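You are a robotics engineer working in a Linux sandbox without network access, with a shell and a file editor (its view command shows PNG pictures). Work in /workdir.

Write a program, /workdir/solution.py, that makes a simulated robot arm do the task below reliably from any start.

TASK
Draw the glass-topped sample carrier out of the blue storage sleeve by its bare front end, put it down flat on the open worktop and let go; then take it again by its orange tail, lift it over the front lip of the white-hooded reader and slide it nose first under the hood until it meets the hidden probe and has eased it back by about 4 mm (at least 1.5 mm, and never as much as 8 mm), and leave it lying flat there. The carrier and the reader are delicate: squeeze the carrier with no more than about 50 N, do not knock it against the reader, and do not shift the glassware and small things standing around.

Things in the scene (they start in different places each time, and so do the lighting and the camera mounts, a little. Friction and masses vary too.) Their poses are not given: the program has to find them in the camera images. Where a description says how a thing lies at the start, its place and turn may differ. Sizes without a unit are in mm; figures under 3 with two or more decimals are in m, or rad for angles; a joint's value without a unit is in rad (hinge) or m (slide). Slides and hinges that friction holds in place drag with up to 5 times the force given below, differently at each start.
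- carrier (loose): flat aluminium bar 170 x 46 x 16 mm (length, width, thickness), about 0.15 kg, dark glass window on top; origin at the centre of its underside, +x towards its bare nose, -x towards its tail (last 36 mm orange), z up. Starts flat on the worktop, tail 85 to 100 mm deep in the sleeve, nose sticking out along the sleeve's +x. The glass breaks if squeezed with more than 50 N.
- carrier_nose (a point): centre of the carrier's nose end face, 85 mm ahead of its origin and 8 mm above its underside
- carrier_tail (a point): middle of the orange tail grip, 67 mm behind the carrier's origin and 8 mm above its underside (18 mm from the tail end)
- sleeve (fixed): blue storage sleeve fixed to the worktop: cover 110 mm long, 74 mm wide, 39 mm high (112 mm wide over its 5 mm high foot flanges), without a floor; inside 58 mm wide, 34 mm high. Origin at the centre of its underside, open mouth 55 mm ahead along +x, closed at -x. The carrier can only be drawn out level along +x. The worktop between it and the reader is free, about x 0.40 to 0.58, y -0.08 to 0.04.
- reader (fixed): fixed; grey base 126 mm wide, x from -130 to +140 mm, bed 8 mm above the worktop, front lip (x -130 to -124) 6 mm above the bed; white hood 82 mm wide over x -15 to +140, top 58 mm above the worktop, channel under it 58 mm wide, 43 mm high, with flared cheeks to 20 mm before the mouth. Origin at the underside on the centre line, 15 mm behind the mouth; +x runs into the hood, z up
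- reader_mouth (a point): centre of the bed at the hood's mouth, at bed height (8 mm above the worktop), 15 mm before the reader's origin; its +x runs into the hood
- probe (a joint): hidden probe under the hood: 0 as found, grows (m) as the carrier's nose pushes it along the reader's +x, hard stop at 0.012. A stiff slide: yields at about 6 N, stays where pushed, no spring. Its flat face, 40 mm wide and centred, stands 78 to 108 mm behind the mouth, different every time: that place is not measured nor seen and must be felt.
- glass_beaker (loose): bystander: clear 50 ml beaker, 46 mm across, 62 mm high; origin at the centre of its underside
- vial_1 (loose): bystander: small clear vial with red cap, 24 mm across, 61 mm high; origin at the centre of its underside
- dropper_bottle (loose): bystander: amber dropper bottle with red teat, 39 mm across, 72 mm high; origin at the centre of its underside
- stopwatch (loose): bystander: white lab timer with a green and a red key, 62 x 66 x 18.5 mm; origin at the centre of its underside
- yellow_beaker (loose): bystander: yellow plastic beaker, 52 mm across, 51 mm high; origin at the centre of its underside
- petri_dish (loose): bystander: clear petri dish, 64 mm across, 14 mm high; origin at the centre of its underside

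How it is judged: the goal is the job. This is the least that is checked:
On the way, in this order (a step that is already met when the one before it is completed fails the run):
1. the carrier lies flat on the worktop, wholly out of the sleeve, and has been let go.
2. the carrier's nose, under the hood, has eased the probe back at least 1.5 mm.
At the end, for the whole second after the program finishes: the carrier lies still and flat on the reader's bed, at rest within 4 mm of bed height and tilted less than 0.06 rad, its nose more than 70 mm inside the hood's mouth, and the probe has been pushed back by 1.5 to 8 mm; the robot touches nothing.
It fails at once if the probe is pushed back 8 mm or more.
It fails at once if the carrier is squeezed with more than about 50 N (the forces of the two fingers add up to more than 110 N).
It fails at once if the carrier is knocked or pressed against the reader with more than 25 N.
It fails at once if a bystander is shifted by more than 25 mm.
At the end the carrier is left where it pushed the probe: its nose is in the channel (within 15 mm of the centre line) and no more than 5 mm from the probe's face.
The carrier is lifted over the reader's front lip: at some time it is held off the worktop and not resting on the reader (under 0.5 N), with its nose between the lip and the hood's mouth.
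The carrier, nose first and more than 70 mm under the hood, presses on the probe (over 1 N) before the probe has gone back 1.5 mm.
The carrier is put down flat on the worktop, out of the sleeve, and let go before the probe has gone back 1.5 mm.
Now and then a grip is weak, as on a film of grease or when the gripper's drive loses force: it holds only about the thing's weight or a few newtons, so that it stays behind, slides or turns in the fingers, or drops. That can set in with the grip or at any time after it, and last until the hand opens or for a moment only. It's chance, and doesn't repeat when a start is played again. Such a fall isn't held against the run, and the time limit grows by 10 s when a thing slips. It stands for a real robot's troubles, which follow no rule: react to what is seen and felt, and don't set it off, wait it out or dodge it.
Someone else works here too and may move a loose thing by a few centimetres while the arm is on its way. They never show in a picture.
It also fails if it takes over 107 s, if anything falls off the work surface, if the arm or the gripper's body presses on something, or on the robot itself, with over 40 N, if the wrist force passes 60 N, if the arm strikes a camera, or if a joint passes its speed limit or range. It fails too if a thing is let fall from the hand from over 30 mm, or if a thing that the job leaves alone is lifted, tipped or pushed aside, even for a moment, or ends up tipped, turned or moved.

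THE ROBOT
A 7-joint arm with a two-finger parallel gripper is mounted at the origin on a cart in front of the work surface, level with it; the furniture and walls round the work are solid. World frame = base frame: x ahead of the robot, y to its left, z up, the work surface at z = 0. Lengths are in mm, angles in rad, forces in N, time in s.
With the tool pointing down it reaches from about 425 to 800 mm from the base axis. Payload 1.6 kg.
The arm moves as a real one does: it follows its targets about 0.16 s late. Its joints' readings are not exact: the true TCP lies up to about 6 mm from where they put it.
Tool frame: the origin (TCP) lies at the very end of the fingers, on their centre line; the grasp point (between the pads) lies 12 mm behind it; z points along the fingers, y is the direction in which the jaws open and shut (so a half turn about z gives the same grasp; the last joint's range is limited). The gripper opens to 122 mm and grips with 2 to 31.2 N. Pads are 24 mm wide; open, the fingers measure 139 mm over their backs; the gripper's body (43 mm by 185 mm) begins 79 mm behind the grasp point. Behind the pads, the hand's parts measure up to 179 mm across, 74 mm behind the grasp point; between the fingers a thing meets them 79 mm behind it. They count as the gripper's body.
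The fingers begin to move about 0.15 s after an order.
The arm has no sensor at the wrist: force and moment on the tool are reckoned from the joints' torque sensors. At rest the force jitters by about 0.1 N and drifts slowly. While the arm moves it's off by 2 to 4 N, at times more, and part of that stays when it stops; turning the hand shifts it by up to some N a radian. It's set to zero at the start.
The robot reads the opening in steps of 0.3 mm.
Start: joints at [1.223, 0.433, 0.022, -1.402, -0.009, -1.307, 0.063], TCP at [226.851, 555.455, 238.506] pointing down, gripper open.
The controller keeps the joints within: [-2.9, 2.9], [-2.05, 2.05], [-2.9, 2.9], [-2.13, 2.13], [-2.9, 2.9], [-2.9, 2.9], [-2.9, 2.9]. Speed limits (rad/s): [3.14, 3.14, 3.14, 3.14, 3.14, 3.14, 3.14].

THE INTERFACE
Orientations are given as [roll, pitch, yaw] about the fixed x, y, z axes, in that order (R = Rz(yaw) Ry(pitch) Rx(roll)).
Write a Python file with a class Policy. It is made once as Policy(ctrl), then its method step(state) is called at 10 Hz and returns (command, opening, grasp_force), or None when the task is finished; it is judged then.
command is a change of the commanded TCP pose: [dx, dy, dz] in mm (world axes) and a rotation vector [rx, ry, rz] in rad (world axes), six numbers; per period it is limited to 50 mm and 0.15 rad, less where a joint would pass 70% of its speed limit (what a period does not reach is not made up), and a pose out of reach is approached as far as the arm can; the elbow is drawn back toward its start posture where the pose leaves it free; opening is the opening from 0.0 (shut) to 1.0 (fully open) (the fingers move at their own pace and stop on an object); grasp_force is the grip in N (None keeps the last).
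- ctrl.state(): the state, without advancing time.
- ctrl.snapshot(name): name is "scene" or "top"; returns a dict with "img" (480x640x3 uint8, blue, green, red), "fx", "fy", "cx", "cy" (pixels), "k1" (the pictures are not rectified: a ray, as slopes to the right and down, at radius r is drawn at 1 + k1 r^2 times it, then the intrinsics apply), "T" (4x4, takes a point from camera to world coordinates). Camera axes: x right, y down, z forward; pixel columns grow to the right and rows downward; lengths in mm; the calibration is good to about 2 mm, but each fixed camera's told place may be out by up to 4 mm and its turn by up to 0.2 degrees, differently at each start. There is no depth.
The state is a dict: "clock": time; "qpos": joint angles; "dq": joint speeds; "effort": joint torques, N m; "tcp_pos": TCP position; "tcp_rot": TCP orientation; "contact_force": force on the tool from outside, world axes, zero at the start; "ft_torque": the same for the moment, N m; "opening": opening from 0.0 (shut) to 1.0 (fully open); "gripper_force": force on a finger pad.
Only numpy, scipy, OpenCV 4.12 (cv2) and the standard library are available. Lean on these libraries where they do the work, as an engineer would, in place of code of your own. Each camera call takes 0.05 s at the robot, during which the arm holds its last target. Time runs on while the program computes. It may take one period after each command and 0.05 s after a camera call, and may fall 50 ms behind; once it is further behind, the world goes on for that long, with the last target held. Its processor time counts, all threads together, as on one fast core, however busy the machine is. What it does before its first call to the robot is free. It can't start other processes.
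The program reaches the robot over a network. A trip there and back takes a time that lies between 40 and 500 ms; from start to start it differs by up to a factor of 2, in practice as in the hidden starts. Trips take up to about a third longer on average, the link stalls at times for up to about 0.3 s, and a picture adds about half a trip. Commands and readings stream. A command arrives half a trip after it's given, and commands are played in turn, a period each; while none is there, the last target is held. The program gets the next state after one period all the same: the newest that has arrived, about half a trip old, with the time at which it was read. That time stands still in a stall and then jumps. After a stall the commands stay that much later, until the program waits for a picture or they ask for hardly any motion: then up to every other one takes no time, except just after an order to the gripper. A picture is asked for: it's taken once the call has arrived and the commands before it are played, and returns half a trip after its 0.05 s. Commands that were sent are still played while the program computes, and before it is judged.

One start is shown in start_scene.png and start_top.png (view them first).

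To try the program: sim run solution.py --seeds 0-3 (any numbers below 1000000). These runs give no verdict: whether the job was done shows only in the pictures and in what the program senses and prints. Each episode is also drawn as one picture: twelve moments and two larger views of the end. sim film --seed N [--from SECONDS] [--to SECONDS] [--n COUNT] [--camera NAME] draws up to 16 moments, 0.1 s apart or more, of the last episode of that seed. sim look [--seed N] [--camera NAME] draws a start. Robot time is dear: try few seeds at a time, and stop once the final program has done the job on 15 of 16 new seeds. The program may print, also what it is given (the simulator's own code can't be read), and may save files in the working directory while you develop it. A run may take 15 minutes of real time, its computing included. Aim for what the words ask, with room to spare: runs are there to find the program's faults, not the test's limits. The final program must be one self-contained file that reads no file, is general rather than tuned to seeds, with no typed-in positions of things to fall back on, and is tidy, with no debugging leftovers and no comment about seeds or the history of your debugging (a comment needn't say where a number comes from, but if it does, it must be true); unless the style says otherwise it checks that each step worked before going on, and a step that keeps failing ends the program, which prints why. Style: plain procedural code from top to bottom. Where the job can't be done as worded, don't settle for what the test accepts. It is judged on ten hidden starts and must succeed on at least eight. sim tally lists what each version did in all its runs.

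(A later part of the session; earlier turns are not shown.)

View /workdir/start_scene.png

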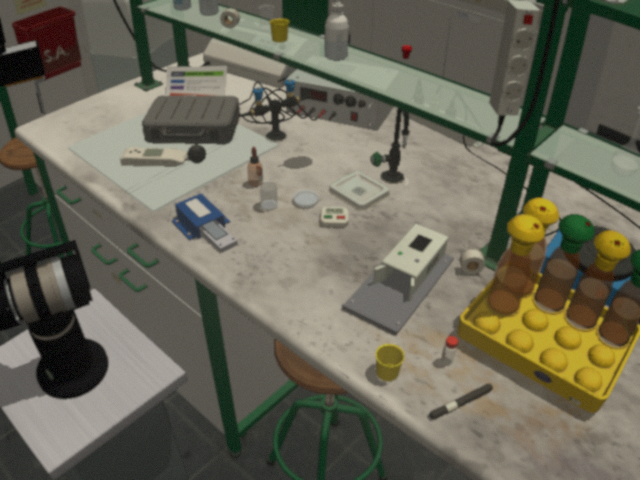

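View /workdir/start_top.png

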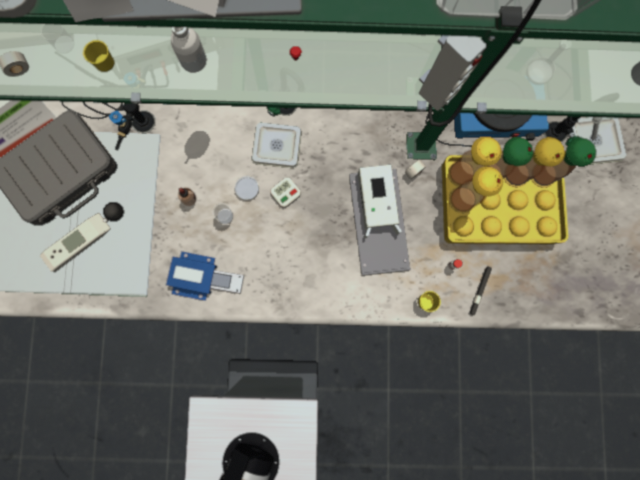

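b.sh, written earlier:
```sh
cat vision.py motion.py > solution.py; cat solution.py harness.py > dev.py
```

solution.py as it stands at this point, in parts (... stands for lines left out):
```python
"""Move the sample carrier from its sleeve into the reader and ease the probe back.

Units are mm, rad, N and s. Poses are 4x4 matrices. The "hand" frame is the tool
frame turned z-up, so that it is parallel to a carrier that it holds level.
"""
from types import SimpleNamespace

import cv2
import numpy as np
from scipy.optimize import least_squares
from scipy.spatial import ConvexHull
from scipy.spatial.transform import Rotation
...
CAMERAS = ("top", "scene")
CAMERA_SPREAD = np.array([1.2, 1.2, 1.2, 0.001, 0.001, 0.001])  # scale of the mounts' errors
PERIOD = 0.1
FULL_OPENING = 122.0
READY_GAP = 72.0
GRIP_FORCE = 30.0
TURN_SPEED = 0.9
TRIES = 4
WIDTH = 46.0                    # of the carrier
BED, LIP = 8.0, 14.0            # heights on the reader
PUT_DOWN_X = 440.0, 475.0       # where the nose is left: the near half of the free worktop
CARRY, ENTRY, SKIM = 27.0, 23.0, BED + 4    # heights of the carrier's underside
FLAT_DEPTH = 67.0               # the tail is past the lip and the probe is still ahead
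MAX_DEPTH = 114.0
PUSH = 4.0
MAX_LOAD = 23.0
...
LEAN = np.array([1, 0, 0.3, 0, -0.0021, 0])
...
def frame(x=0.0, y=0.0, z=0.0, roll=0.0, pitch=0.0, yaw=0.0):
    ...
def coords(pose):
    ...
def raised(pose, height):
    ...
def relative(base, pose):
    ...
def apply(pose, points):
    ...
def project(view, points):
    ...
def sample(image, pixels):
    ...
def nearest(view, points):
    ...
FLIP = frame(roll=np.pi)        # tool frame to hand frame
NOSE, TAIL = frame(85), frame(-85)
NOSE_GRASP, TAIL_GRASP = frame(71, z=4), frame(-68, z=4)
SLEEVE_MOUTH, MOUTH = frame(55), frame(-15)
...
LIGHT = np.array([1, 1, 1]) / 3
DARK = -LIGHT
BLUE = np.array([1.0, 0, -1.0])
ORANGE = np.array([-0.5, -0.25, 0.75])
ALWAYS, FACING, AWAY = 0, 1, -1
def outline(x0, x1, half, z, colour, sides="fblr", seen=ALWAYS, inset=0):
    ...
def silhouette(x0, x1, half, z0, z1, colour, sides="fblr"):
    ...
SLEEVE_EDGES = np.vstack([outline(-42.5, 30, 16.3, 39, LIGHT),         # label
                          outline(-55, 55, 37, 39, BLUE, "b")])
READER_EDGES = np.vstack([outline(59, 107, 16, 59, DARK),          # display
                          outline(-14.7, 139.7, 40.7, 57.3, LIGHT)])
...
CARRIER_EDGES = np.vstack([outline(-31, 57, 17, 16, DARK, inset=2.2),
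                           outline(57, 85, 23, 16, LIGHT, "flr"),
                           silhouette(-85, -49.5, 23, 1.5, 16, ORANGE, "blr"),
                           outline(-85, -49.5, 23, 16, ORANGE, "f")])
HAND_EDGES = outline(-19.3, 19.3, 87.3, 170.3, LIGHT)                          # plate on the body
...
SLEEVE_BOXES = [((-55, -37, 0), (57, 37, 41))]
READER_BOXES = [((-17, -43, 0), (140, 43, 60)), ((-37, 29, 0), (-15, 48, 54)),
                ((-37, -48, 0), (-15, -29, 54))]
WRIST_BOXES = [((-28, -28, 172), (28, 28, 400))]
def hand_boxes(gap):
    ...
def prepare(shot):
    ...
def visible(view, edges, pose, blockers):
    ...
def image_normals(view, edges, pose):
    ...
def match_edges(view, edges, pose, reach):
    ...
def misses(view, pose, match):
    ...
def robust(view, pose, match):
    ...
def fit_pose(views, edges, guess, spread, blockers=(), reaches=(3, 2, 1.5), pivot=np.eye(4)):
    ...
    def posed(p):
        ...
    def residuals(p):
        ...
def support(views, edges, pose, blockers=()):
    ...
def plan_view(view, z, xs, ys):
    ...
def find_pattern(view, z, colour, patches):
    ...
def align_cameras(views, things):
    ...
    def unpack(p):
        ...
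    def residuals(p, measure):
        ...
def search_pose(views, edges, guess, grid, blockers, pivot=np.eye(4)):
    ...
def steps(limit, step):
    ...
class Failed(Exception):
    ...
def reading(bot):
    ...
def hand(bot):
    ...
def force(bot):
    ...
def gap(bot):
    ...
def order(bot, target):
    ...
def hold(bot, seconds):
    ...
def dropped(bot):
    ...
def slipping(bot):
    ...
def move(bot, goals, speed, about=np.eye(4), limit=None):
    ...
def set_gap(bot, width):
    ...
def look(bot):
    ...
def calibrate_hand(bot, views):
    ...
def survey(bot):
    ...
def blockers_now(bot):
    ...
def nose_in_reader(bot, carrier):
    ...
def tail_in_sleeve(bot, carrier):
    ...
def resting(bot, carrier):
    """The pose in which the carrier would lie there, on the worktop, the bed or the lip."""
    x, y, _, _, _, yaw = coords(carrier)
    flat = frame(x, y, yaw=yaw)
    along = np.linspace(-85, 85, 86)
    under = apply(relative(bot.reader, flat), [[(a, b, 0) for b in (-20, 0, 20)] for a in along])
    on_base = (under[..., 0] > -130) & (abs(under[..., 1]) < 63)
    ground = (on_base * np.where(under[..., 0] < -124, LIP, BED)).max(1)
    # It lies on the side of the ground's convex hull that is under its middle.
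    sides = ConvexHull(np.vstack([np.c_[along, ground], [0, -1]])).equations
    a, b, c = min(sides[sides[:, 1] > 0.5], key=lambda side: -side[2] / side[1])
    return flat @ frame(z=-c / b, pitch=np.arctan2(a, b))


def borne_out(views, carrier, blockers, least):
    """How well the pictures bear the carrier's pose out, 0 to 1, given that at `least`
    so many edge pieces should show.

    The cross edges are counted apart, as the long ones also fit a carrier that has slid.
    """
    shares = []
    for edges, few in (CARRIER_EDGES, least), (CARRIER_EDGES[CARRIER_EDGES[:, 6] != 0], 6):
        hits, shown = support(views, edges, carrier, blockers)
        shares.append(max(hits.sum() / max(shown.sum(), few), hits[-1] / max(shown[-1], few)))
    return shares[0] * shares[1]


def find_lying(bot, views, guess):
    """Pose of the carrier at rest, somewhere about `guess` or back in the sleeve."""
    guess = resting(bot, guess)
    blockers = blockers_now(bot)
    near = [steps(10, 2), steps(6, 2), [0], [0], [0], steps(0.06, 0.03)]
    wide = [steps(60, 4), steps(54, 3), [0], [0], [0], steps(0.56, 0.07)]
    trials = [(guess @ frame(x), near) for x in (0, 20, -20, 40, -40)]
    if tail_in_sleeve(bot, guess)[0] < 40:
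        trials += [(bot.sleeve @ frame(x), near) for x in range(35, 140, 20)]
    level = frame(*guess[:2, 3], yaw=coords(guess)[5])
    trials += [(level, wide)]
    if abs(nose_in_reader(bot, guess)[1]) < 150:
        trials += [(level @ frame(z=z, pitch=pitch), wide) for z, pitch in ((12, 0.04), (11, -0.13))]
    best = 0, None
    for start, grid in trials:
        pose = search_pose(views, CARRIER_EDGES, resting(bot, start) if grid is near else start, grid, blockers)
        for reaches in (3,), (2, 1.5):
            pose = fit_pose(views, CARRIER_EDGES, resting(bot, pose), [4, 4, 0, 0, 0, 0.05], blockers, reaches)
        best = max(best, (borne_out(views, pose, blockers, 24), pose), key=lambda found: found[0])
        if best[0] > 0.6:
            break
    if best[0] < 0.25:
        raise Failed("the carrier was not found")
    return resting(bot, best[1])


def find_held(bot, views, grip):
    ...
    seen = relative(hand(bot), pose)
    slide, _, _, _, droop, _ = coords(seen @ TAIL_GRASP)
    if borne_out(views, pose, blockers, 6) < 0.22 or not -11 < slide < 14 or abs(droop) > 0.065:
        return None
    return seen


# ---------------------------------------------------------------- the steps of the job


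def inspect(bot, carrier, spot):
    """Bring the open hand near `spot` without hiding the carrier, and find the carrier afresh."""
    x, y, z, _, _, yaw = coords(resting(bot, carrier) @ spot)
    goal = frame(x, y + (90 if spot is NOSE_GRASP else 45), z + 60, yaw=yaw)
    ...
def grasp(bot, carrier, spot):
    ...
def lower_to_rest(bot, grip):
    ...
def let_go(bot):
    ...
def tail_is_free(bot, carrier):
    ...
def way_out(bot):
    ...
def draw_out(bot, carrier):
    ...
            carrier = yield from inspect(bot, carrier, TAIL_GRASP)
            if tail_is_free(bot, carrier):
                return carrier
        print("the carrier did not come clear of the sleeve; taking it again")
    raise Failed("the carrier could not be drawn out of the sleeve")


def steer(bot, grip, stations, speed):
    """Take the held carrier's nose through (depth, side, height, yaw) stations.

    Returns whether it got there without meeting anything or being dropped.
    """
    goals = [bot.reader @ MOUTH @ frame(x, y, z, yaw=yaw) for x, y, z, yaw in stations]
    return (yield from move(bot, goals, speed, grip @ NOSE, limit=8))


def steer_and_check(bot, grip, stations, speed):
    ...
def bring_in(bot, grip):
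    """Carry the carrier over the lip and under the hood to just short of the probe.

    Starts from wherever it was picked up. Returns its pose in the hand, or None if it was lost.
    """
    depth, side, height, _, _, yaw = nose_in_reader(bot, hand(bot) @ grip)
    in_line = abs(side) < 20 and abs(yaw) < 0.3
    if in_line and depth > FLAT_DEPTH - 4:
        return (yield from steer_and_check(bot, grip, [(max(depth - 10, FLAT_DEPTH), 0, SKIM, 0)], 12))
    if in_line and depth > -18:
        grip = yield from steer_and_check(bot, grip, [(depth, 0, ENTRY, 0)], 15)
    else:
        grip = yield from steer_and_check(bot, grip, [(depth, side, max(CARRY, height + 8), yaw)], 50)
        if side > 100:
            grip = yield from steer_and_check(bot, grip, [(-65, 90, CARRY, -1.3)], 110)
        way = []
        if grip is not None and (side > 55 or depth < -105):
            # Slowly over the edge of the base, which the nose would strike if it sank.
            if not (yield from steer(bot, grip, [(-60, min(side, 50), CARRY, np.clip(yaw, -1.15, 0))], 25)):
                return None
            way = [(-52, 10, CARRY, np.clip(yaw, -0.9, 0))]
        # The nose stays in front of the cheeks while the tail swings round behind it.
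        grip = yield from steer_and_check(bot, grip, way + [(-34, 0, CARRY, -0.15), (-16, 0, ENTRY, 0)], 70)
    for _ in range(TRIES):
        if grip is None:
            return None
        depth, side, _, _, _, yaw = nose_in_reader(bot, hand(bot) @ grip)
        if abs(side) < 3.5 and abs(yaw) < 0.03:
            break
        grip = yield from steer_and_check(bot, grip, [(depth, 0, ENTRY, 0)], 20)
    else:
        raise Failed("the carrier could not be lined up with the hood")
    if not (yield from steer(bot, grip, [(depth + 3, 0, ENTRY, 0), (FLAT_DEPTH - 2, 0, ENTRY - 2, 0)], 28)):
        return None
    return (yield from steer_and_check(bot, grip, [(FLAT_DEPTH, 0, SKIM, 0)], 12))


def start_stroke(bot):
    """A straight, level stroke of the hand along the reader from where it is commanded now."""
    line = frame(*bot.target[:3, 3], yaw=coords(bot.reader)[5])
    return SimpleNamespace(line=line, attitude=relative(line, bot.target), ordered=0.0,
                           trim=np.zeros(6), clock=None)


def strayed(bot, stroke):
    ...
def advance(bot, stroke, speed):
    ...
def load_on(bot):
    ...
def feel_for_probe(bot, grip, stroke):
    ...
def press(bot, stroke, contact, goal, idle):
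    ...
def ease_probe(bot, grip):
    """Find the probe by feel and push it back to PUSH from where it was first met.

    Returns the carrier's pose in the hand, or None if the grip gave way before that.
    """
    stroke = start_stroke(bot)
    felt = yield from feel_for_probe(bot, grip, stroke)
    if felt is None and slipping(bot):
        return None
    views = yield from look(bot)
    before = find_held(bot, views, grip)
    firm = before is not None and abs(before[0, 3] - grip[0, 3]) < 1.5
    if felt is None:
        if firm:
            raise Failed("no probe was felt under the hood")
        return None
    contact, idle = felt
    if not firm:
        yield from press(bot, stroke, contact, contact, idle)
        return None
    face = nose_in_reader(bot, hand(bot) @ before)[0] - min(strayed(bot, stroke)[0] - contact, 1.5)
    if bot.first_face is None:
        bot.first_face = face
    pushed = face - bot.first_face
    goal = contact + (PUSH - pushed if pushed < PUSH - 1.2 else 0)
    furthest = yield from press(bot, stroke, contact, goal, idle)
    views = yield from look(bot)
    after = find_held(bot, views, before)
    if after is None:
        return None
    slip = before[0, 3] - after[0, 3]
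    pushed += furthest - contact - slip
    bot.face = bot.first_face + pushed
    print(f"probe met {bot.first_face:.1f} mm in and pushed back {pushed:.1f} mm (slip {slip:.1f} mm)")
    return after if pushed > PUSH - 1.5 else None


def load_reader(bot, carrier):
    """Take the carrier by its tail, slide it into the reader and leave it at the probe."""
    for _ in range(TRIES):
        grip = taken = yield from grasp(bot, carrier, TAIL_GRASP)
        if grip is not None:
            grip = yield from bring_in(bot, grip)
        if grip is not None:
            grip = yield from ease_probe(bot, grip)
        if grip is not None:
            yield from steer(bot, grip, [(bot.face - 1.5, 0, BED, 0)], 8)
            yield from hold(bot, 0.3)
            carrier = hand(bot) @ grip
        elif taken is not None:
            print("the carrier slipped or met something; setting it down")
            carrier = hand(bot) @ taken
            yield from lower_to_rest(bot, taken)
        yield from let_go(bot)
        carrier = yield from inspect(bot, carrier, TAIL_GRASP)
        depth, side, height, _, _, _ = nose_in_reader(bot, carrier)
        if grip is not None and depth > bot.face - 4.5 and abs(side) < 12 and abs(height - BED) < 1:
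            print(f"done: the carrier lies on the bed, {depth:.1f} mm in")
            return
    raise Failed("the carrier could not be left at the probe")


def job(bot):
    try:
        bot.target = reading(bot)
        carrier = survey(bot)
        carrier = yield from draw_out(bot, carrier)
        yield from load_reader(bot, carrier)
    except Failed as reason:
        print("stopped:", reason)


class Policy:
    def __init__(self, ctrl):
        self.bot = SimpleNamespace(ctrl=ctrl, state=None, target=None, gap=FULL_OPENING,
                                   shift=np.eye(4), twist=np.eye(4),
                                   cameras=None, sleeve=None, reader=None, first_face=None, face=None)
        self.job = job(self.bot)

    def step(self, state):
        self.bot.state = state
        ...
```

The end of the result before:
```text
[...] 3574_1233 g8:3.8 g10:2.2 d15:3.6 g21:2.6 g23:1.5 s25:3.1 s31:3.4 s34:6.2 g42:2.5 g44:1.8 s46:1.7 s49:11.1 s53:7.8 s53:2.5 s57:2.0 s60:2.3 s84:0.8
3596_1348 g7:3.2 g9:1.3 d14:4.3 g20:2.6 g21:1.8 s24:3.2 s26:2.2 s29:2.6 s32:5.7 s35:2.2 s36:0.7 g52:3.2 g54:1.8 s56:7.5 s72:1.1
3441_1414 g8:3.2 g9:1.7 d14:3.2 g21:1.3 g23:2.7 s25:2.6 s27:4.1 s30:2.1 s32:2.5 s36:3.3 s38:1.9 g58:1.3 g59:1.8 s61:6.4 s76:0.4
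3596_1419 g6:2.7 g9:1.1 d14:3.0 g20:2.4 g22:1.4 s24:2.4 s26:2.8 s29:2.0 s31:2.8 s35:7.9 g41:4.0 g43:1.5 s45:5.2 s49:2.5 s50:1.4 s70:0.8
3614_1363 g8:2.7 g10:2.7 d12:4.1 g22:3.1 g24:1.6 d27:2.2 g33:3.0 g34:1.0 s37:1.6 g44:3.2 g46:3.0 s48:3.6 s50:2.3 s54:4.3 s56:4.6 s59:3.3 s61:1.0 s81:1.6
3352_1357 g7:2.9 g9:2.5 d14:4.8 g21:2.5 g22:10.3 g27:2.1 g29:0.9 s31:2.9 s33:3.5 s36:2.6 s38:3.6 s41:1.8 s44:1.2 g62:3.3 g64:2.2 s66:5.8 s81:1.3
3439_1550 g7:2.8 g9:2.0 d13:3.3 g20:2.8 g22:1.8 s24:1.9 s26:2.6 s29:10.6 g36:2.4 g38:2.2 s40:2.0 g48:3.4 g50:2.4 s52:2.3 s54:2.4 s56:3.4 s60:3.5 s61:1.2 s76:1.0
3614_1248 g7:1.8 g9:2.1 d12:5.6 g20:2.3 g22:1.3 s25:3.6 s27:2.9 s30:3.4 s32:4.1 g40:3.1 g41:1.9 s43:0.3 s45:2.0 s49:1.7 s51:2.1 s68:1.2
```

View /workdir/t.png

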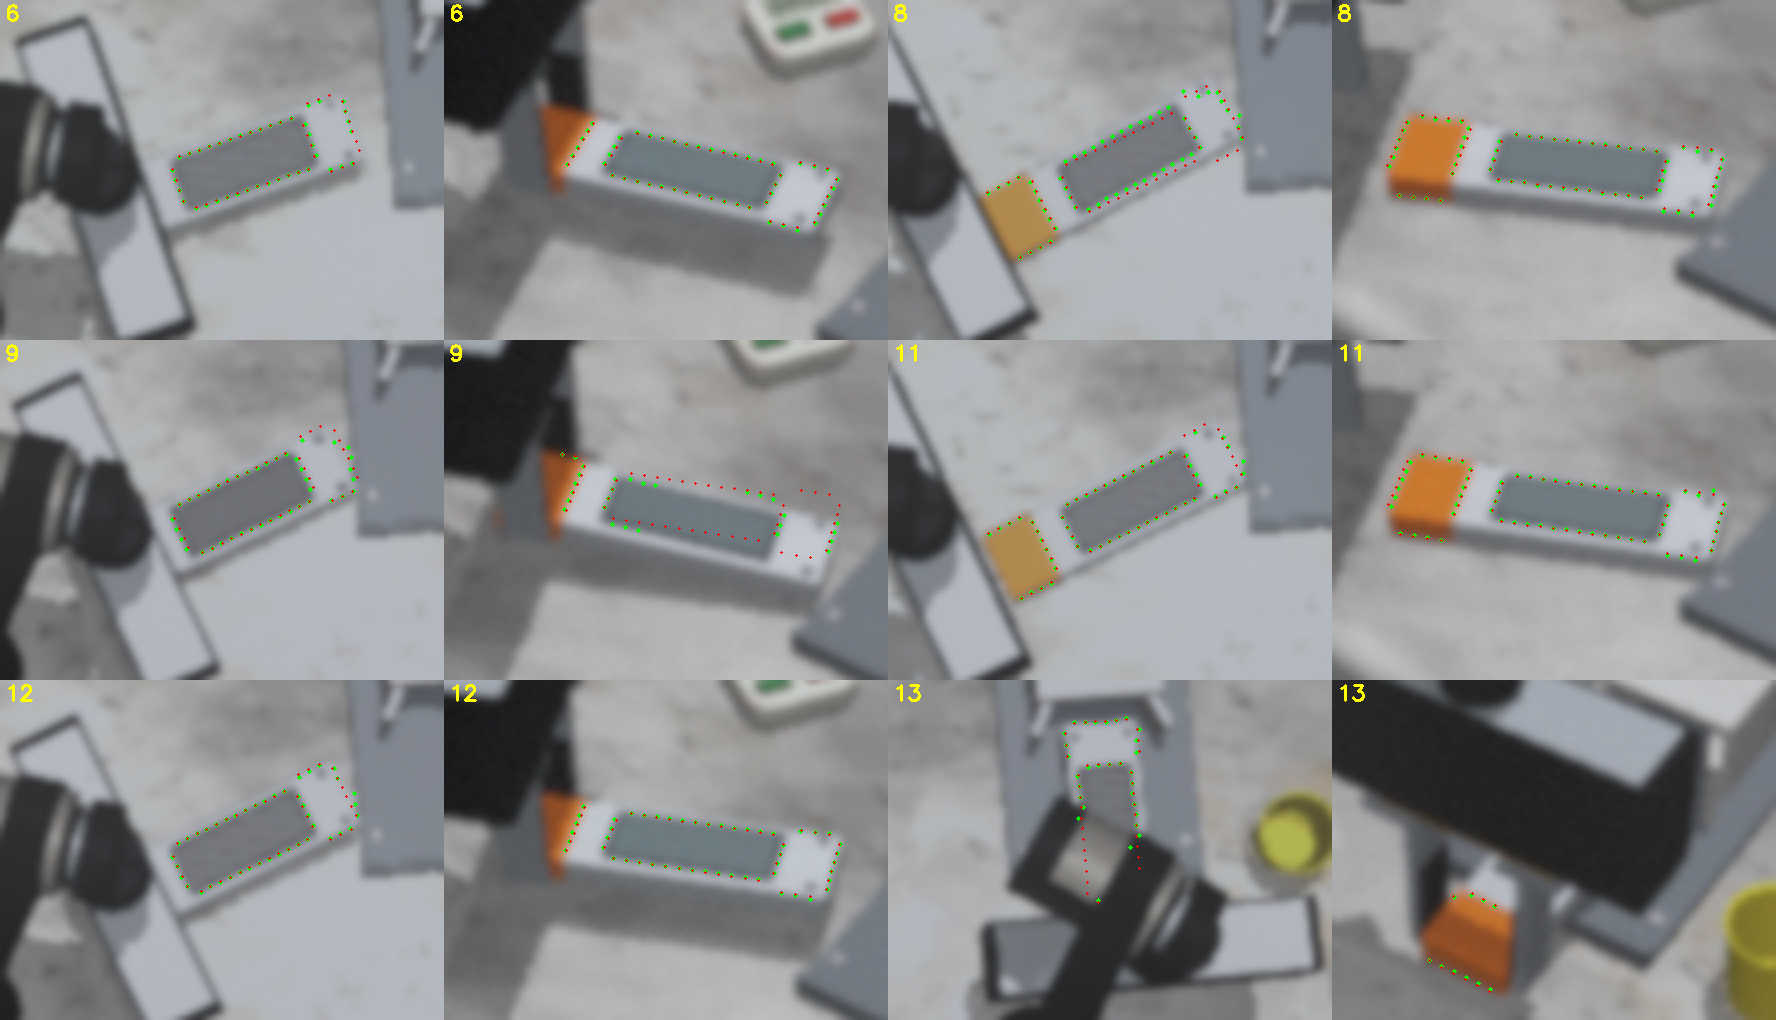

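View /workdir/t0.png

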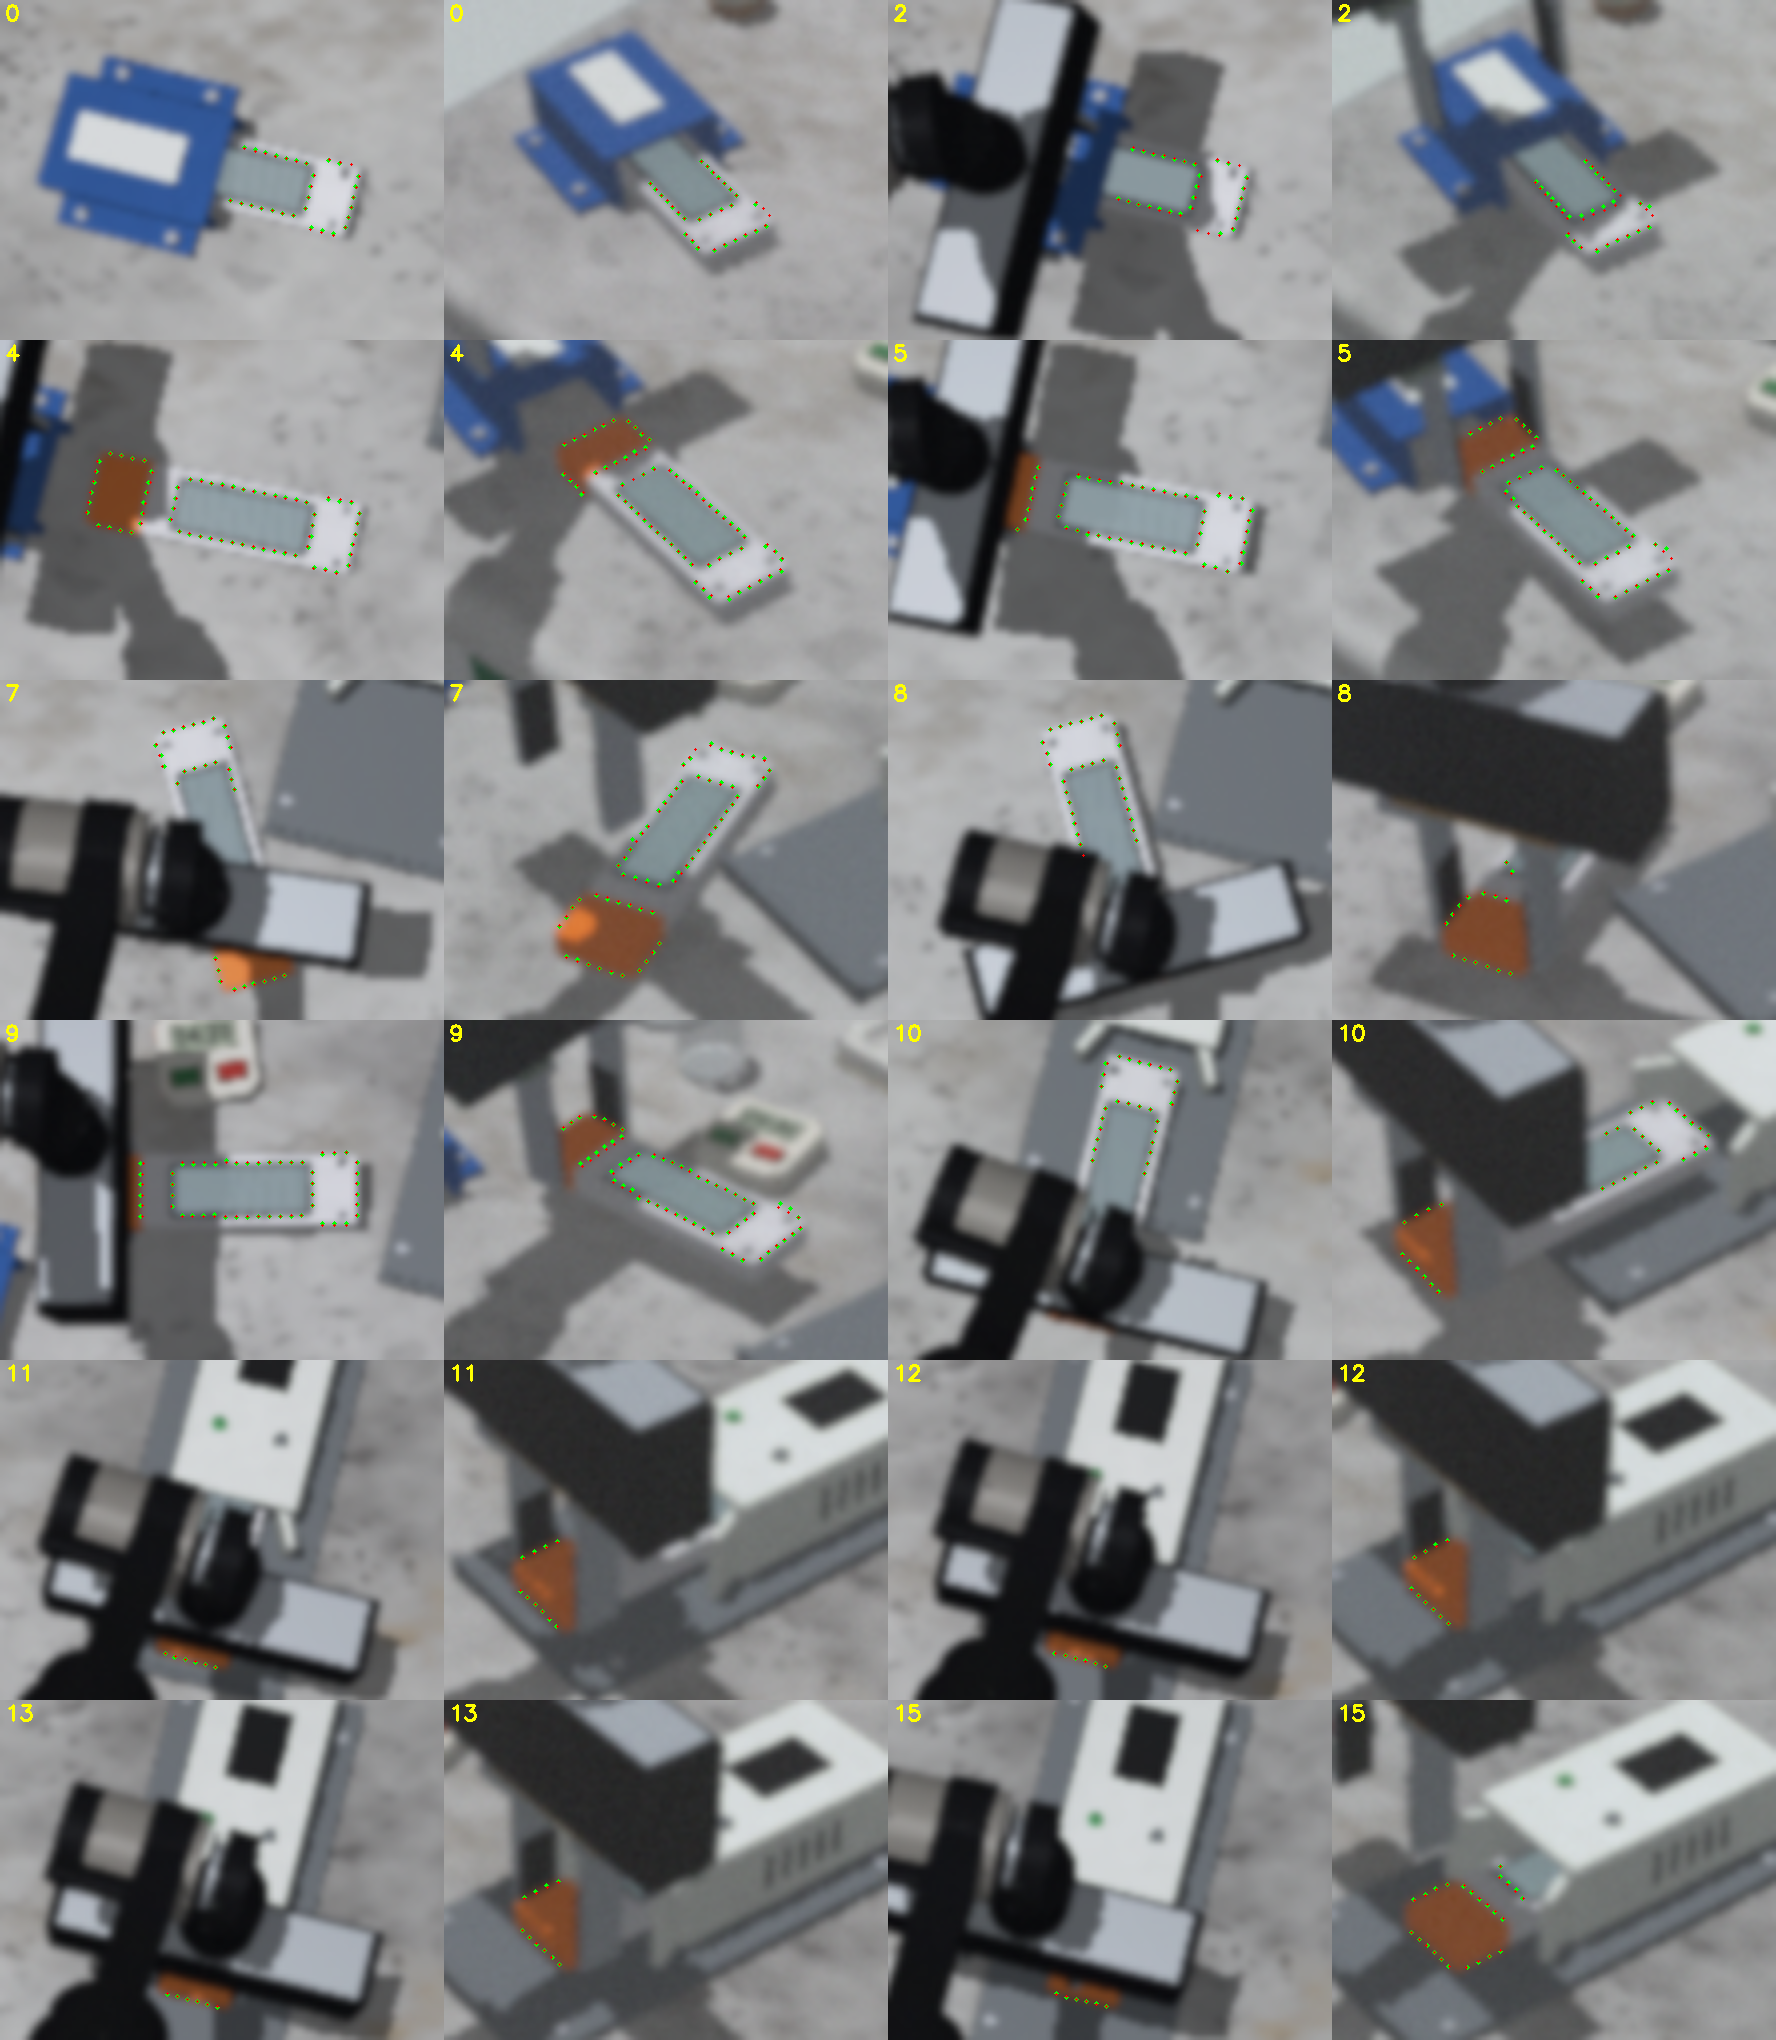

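```bash
cd /workdir; python3 - <<'E'
s=open('solution.py').read()
def rep(a,b):
    global s
    assert s.count(a)==1,a
    s=s.replace(a,b)
rep('''Units are mm''','''Things are found by fitting models of their edges to the two cameras' pictures; the
hand is found the same way, which corrects the joints' readings. The probe is found by
feel. Every motion is a generator that yields one command per period, and job() at the
end runs them in order.

Units are mm''')
rep('''    on_base = (under[..., 0] > -130) & (abs(under[..., 1]) < 63)
''','''    # A carrier that only just seems to overlap the base is taken to lie beside it.
    on_base = (under[..., 0] > -130) & (abs(under[..., 1]) < 59)
''')
rep("def steer(bot, grip, stations, speed):","def steer(bot, grip, stations, speed, limit=10):")
rep("grip @ NOSE, limit=8))","grip @ NOSE, limit))")
rep("without meeting anything or being dropped.","without meeting anything or slipping.")
rep('''        return (yield from steer_and_check(bot, grip, [(max(depth - 10, FLAT_DEPTH), 0, SKIM, 0)], 12))
''','''        back = [(depth - 1, side, SKIM + 1, yaw), (max(depth - 10, FLAT_DEPTH), 0, SKIM, 0)]
        return (yield from steer_and_check(bot, grip, back, 12))
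''')
rep('''            if not (yield from steer(bot, grip, [(-60, min(side, 50), CARRY, np.clip(yaw, -1.15, 0))], 25)):
''','''            over = -60, min(side, 50), CARRY, np.clip(yaw, -1.15, 0)
            if not (yield from steer(bot, grip, [over], 25, limit=6.5)):
''')
rep('''        grip = yield from steer_and_check(bot, grip, way + [(-34, 0, CARRY, -0.15), (-16, 0, ENTRY, 0)], 70)
''','''        way += [(-34, 0, CARRY, -0.15), (-16, 0, ENTRY, 0)]
        grip = yield from steer_and_check(bot, grip, way, 70)
''')
rep('''    if not (yield from steer(bot, grip, [(depth + 3, 0, ENTRY, 0), (FLAT_DEPTH - 2, 0, ENTRY - 2, 0)], 28)):
''','''    inward = [(depth + 3, 0, ENTRY, 0), (FLAT_DEPTH - 2, 0, ENTRY - 2, 0)]
    if not (yield from steer(bot, grip, inward, 28, limit=8)):
''')
rep('''    """How well the pictures bear the carrier's pose out, 0 to 1, given that at `least`
    so many edge pieces should show.

    The cross edges are counted apart, as the long ones also fit a carrier that has slid.
''','''    """How well the pictures bear the carrier's pose out, from 0 to 1.

    It takes `least` edge pieces to be sure. The cross edges are counted apart, as the
    long ones also fit a carrier that has slid.
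''')
rep('''        pose = search_pose(views, CARRIER_EDGES, resting(bot, start) if grid is near else start, grid, blockers)
        for reaches in (3,), (2, 1.5):
            pose = fit_pose(views, CARRIER_EDGES, resting(bot, pose), [4, 4, 0, 0, 0, 0.05], blockers, reaches)
''','''        pose = search_pose(views, CARRIER_EDGES, start, grid, blockers)
        for reaches in (3,), (2, 1.5):
            pose = resting(bot, pose)
            pose = fit_pose(views, CARRIER_EDGES, pose, [4, 4, 0, 0, 0, 0.05], blockers, reaches)
''')
rep("[(guess @ frame(x), near) for x","[(resting(bot, guess @ frame(x)), near) for x")
rep('''    pushed = face - bot.first_face
''','''    pushed = face - bot.first_face      # by an earlier try
''')
rep('''    print(f"probe met {bot.first_face:.1f} mm in and pushed back {pushed:.1f} mm (slip {slip:.1f} mm)")''','''    print(f"probe met {bot.first_face:.1f} mm in and pushed back {pushed:.1f} mm")''')
rep('''def job(bot):
''','''def job(bot):
    """The whole job; a step that keeps failing ends it."""
''')
rep('''        self.bot = SimpleNamespace(ctrl=ctrl, state=None, target=None, gap=FULL_OPENING,
                                   shift=np.eye(4), twist=np.eye(4),
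                                   cameras=None, sleeve=None, reader=None, first_face=None, face=None)
''','''        self.bot = SimpleNamespace(
            ctrl=ctrl, state=None,
            target=None, gap=FULL_OPENING,              # as last commanded
            shift=np.eye(4), twist=np.eye(4),           # corrections to the joints' readings
            cameras=None, sleeve=None, reader=None,     # poses, from the survey
            first_face=None, face=None)                 # depth of the probe as met and as left
''')
rep('''def steer(bot''','''# ---------------------------------------------------------------- carrying to the reader


def steer(bot''')
rep('''def start_stroke''','''# ---------------------------------------------------------------- pushing the probe


def start_stroke''')
rep('''def load_reader''','''# ---------------------------------------------------------------- the job


def load_reader''')
rep("the steps of the job","grasping and drawing out")
open('solution.py','w').write(s)
E
sh b.sh; mkdir -p old; mv r/* old/; sim run dev.py --seeds 100-107 | grep -v drawn
```

```text
seed 100: ran (75.53 s, 0.98 s of it while the program computed)
  peaks (forces smoothed over 0.04 s; joint_speed as a share of its limit): {'wrist_N': 12.54, 'joint_speed': 0.33}
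  printed:
    24.8 the carrier slipped or met something; setting it down
    68.9 probe met 98.0 mm in and pushed back 3.5 mm
    73.9 done: the carrier lies on the bed, 100.4 mm in
    log 3276_1302
seed 101: ran (64.18 s, 1.9 s of it while the program computed)
  peaks (forces smoothed over 0.04 s; joint_speed as a share of its limit): {'wrist_N': 12.46, 'joint_speed': 0.34}
  printed:
    57.6 probe met 93.5 mm in and pushed back 3.6 mm
    62.7 done: the carrier lies on the bed, 95.6 mm in
    log 3403_1249
seed 102: ran (88.73 s, 1.58 s of it while the program computed)
  peaks (forces smoothed over 0.04 s; joint_speed as a share of its limit): {'wrist_N': 12.42, 'joint_speed': 0.35}
  printed:
    26.5 the carrier slipped or met something; setting it down
    40.2 the carrier slipped or met something; setting it down
    81.8 probe met 100.8 mm in and pushed back 3.9 mm
    87.1 done: the carrier lies on the bed, 103.5 mm in
    log 3644_1421
seed 103: ran (63.23 s, 1.68 s of it while the program computed)
  peaks (forces smoothed over 0.04 s; joint_speed as a share of its limit): {'wrist_N': 7.75, 'joint_speed': 0.37}
  printed:
    56.4 probe met 91.5 mm in and pushed back 4.2 mm
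    61.8 done: the carrier lies on the bed, 95.9 mm in
    log 3455_1498
seed 104: ran (67.9 s, 0.71 s of it while the program computed)
  peaks (forces smoothed over 0.04 s; joint_speed as a share of its limit): {'wrist_N': 12.48, 'joint_speed': 0.36}
  printed:
    60.6 probe met 101.8 mm in and pushed back 3.7 mm
    66.2 done: the carrier lies on the bed, 104.3 mm in
    log 3348_1570
seed 105: ran (60.48 s, 0.68 s of it while the program computed)
  peaks (forces smoothed over 0.04 s; joint_speed as a share of its limit): {'wrist_N': 12.54, 'joint_speed': 0.35}
  printed:
    53.9 probe met 84.0 mm in and pushed back 4.4 mm
    59.0 done: the carrier lies on the bed, 87.4 mm in
    log 3448_1205
seed 106: ran (67.53 s, 0.54 s of it while the program computed)
  peaks (forces smoothed over 0.04 s; joint_speed as a share of its limit): {'wrist_N': 12.56, 'joint_speed': 0.35}
  printed:
    60.6 probe met 108.7 mm in and pushed back 3.1 mm
    66.1 done: the carrier lies on the bed, 110.9 mm in
    log 3257_1580
seed 107: ran (58.08 s, 0.97 s of it while the program computed)
  peaks (forces smoothed over 0.04 s; joint_speed as a share of its limit): {'wrist_N': 12.22, 'joint_speed': 0.52}
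  printed:
    51.6 probe met 80.8 mm in and pushed back 3.4 mm
    56.6 done: the carrier lies on the bed, 81.9 mm in
    log 3361_1566
8 run
```

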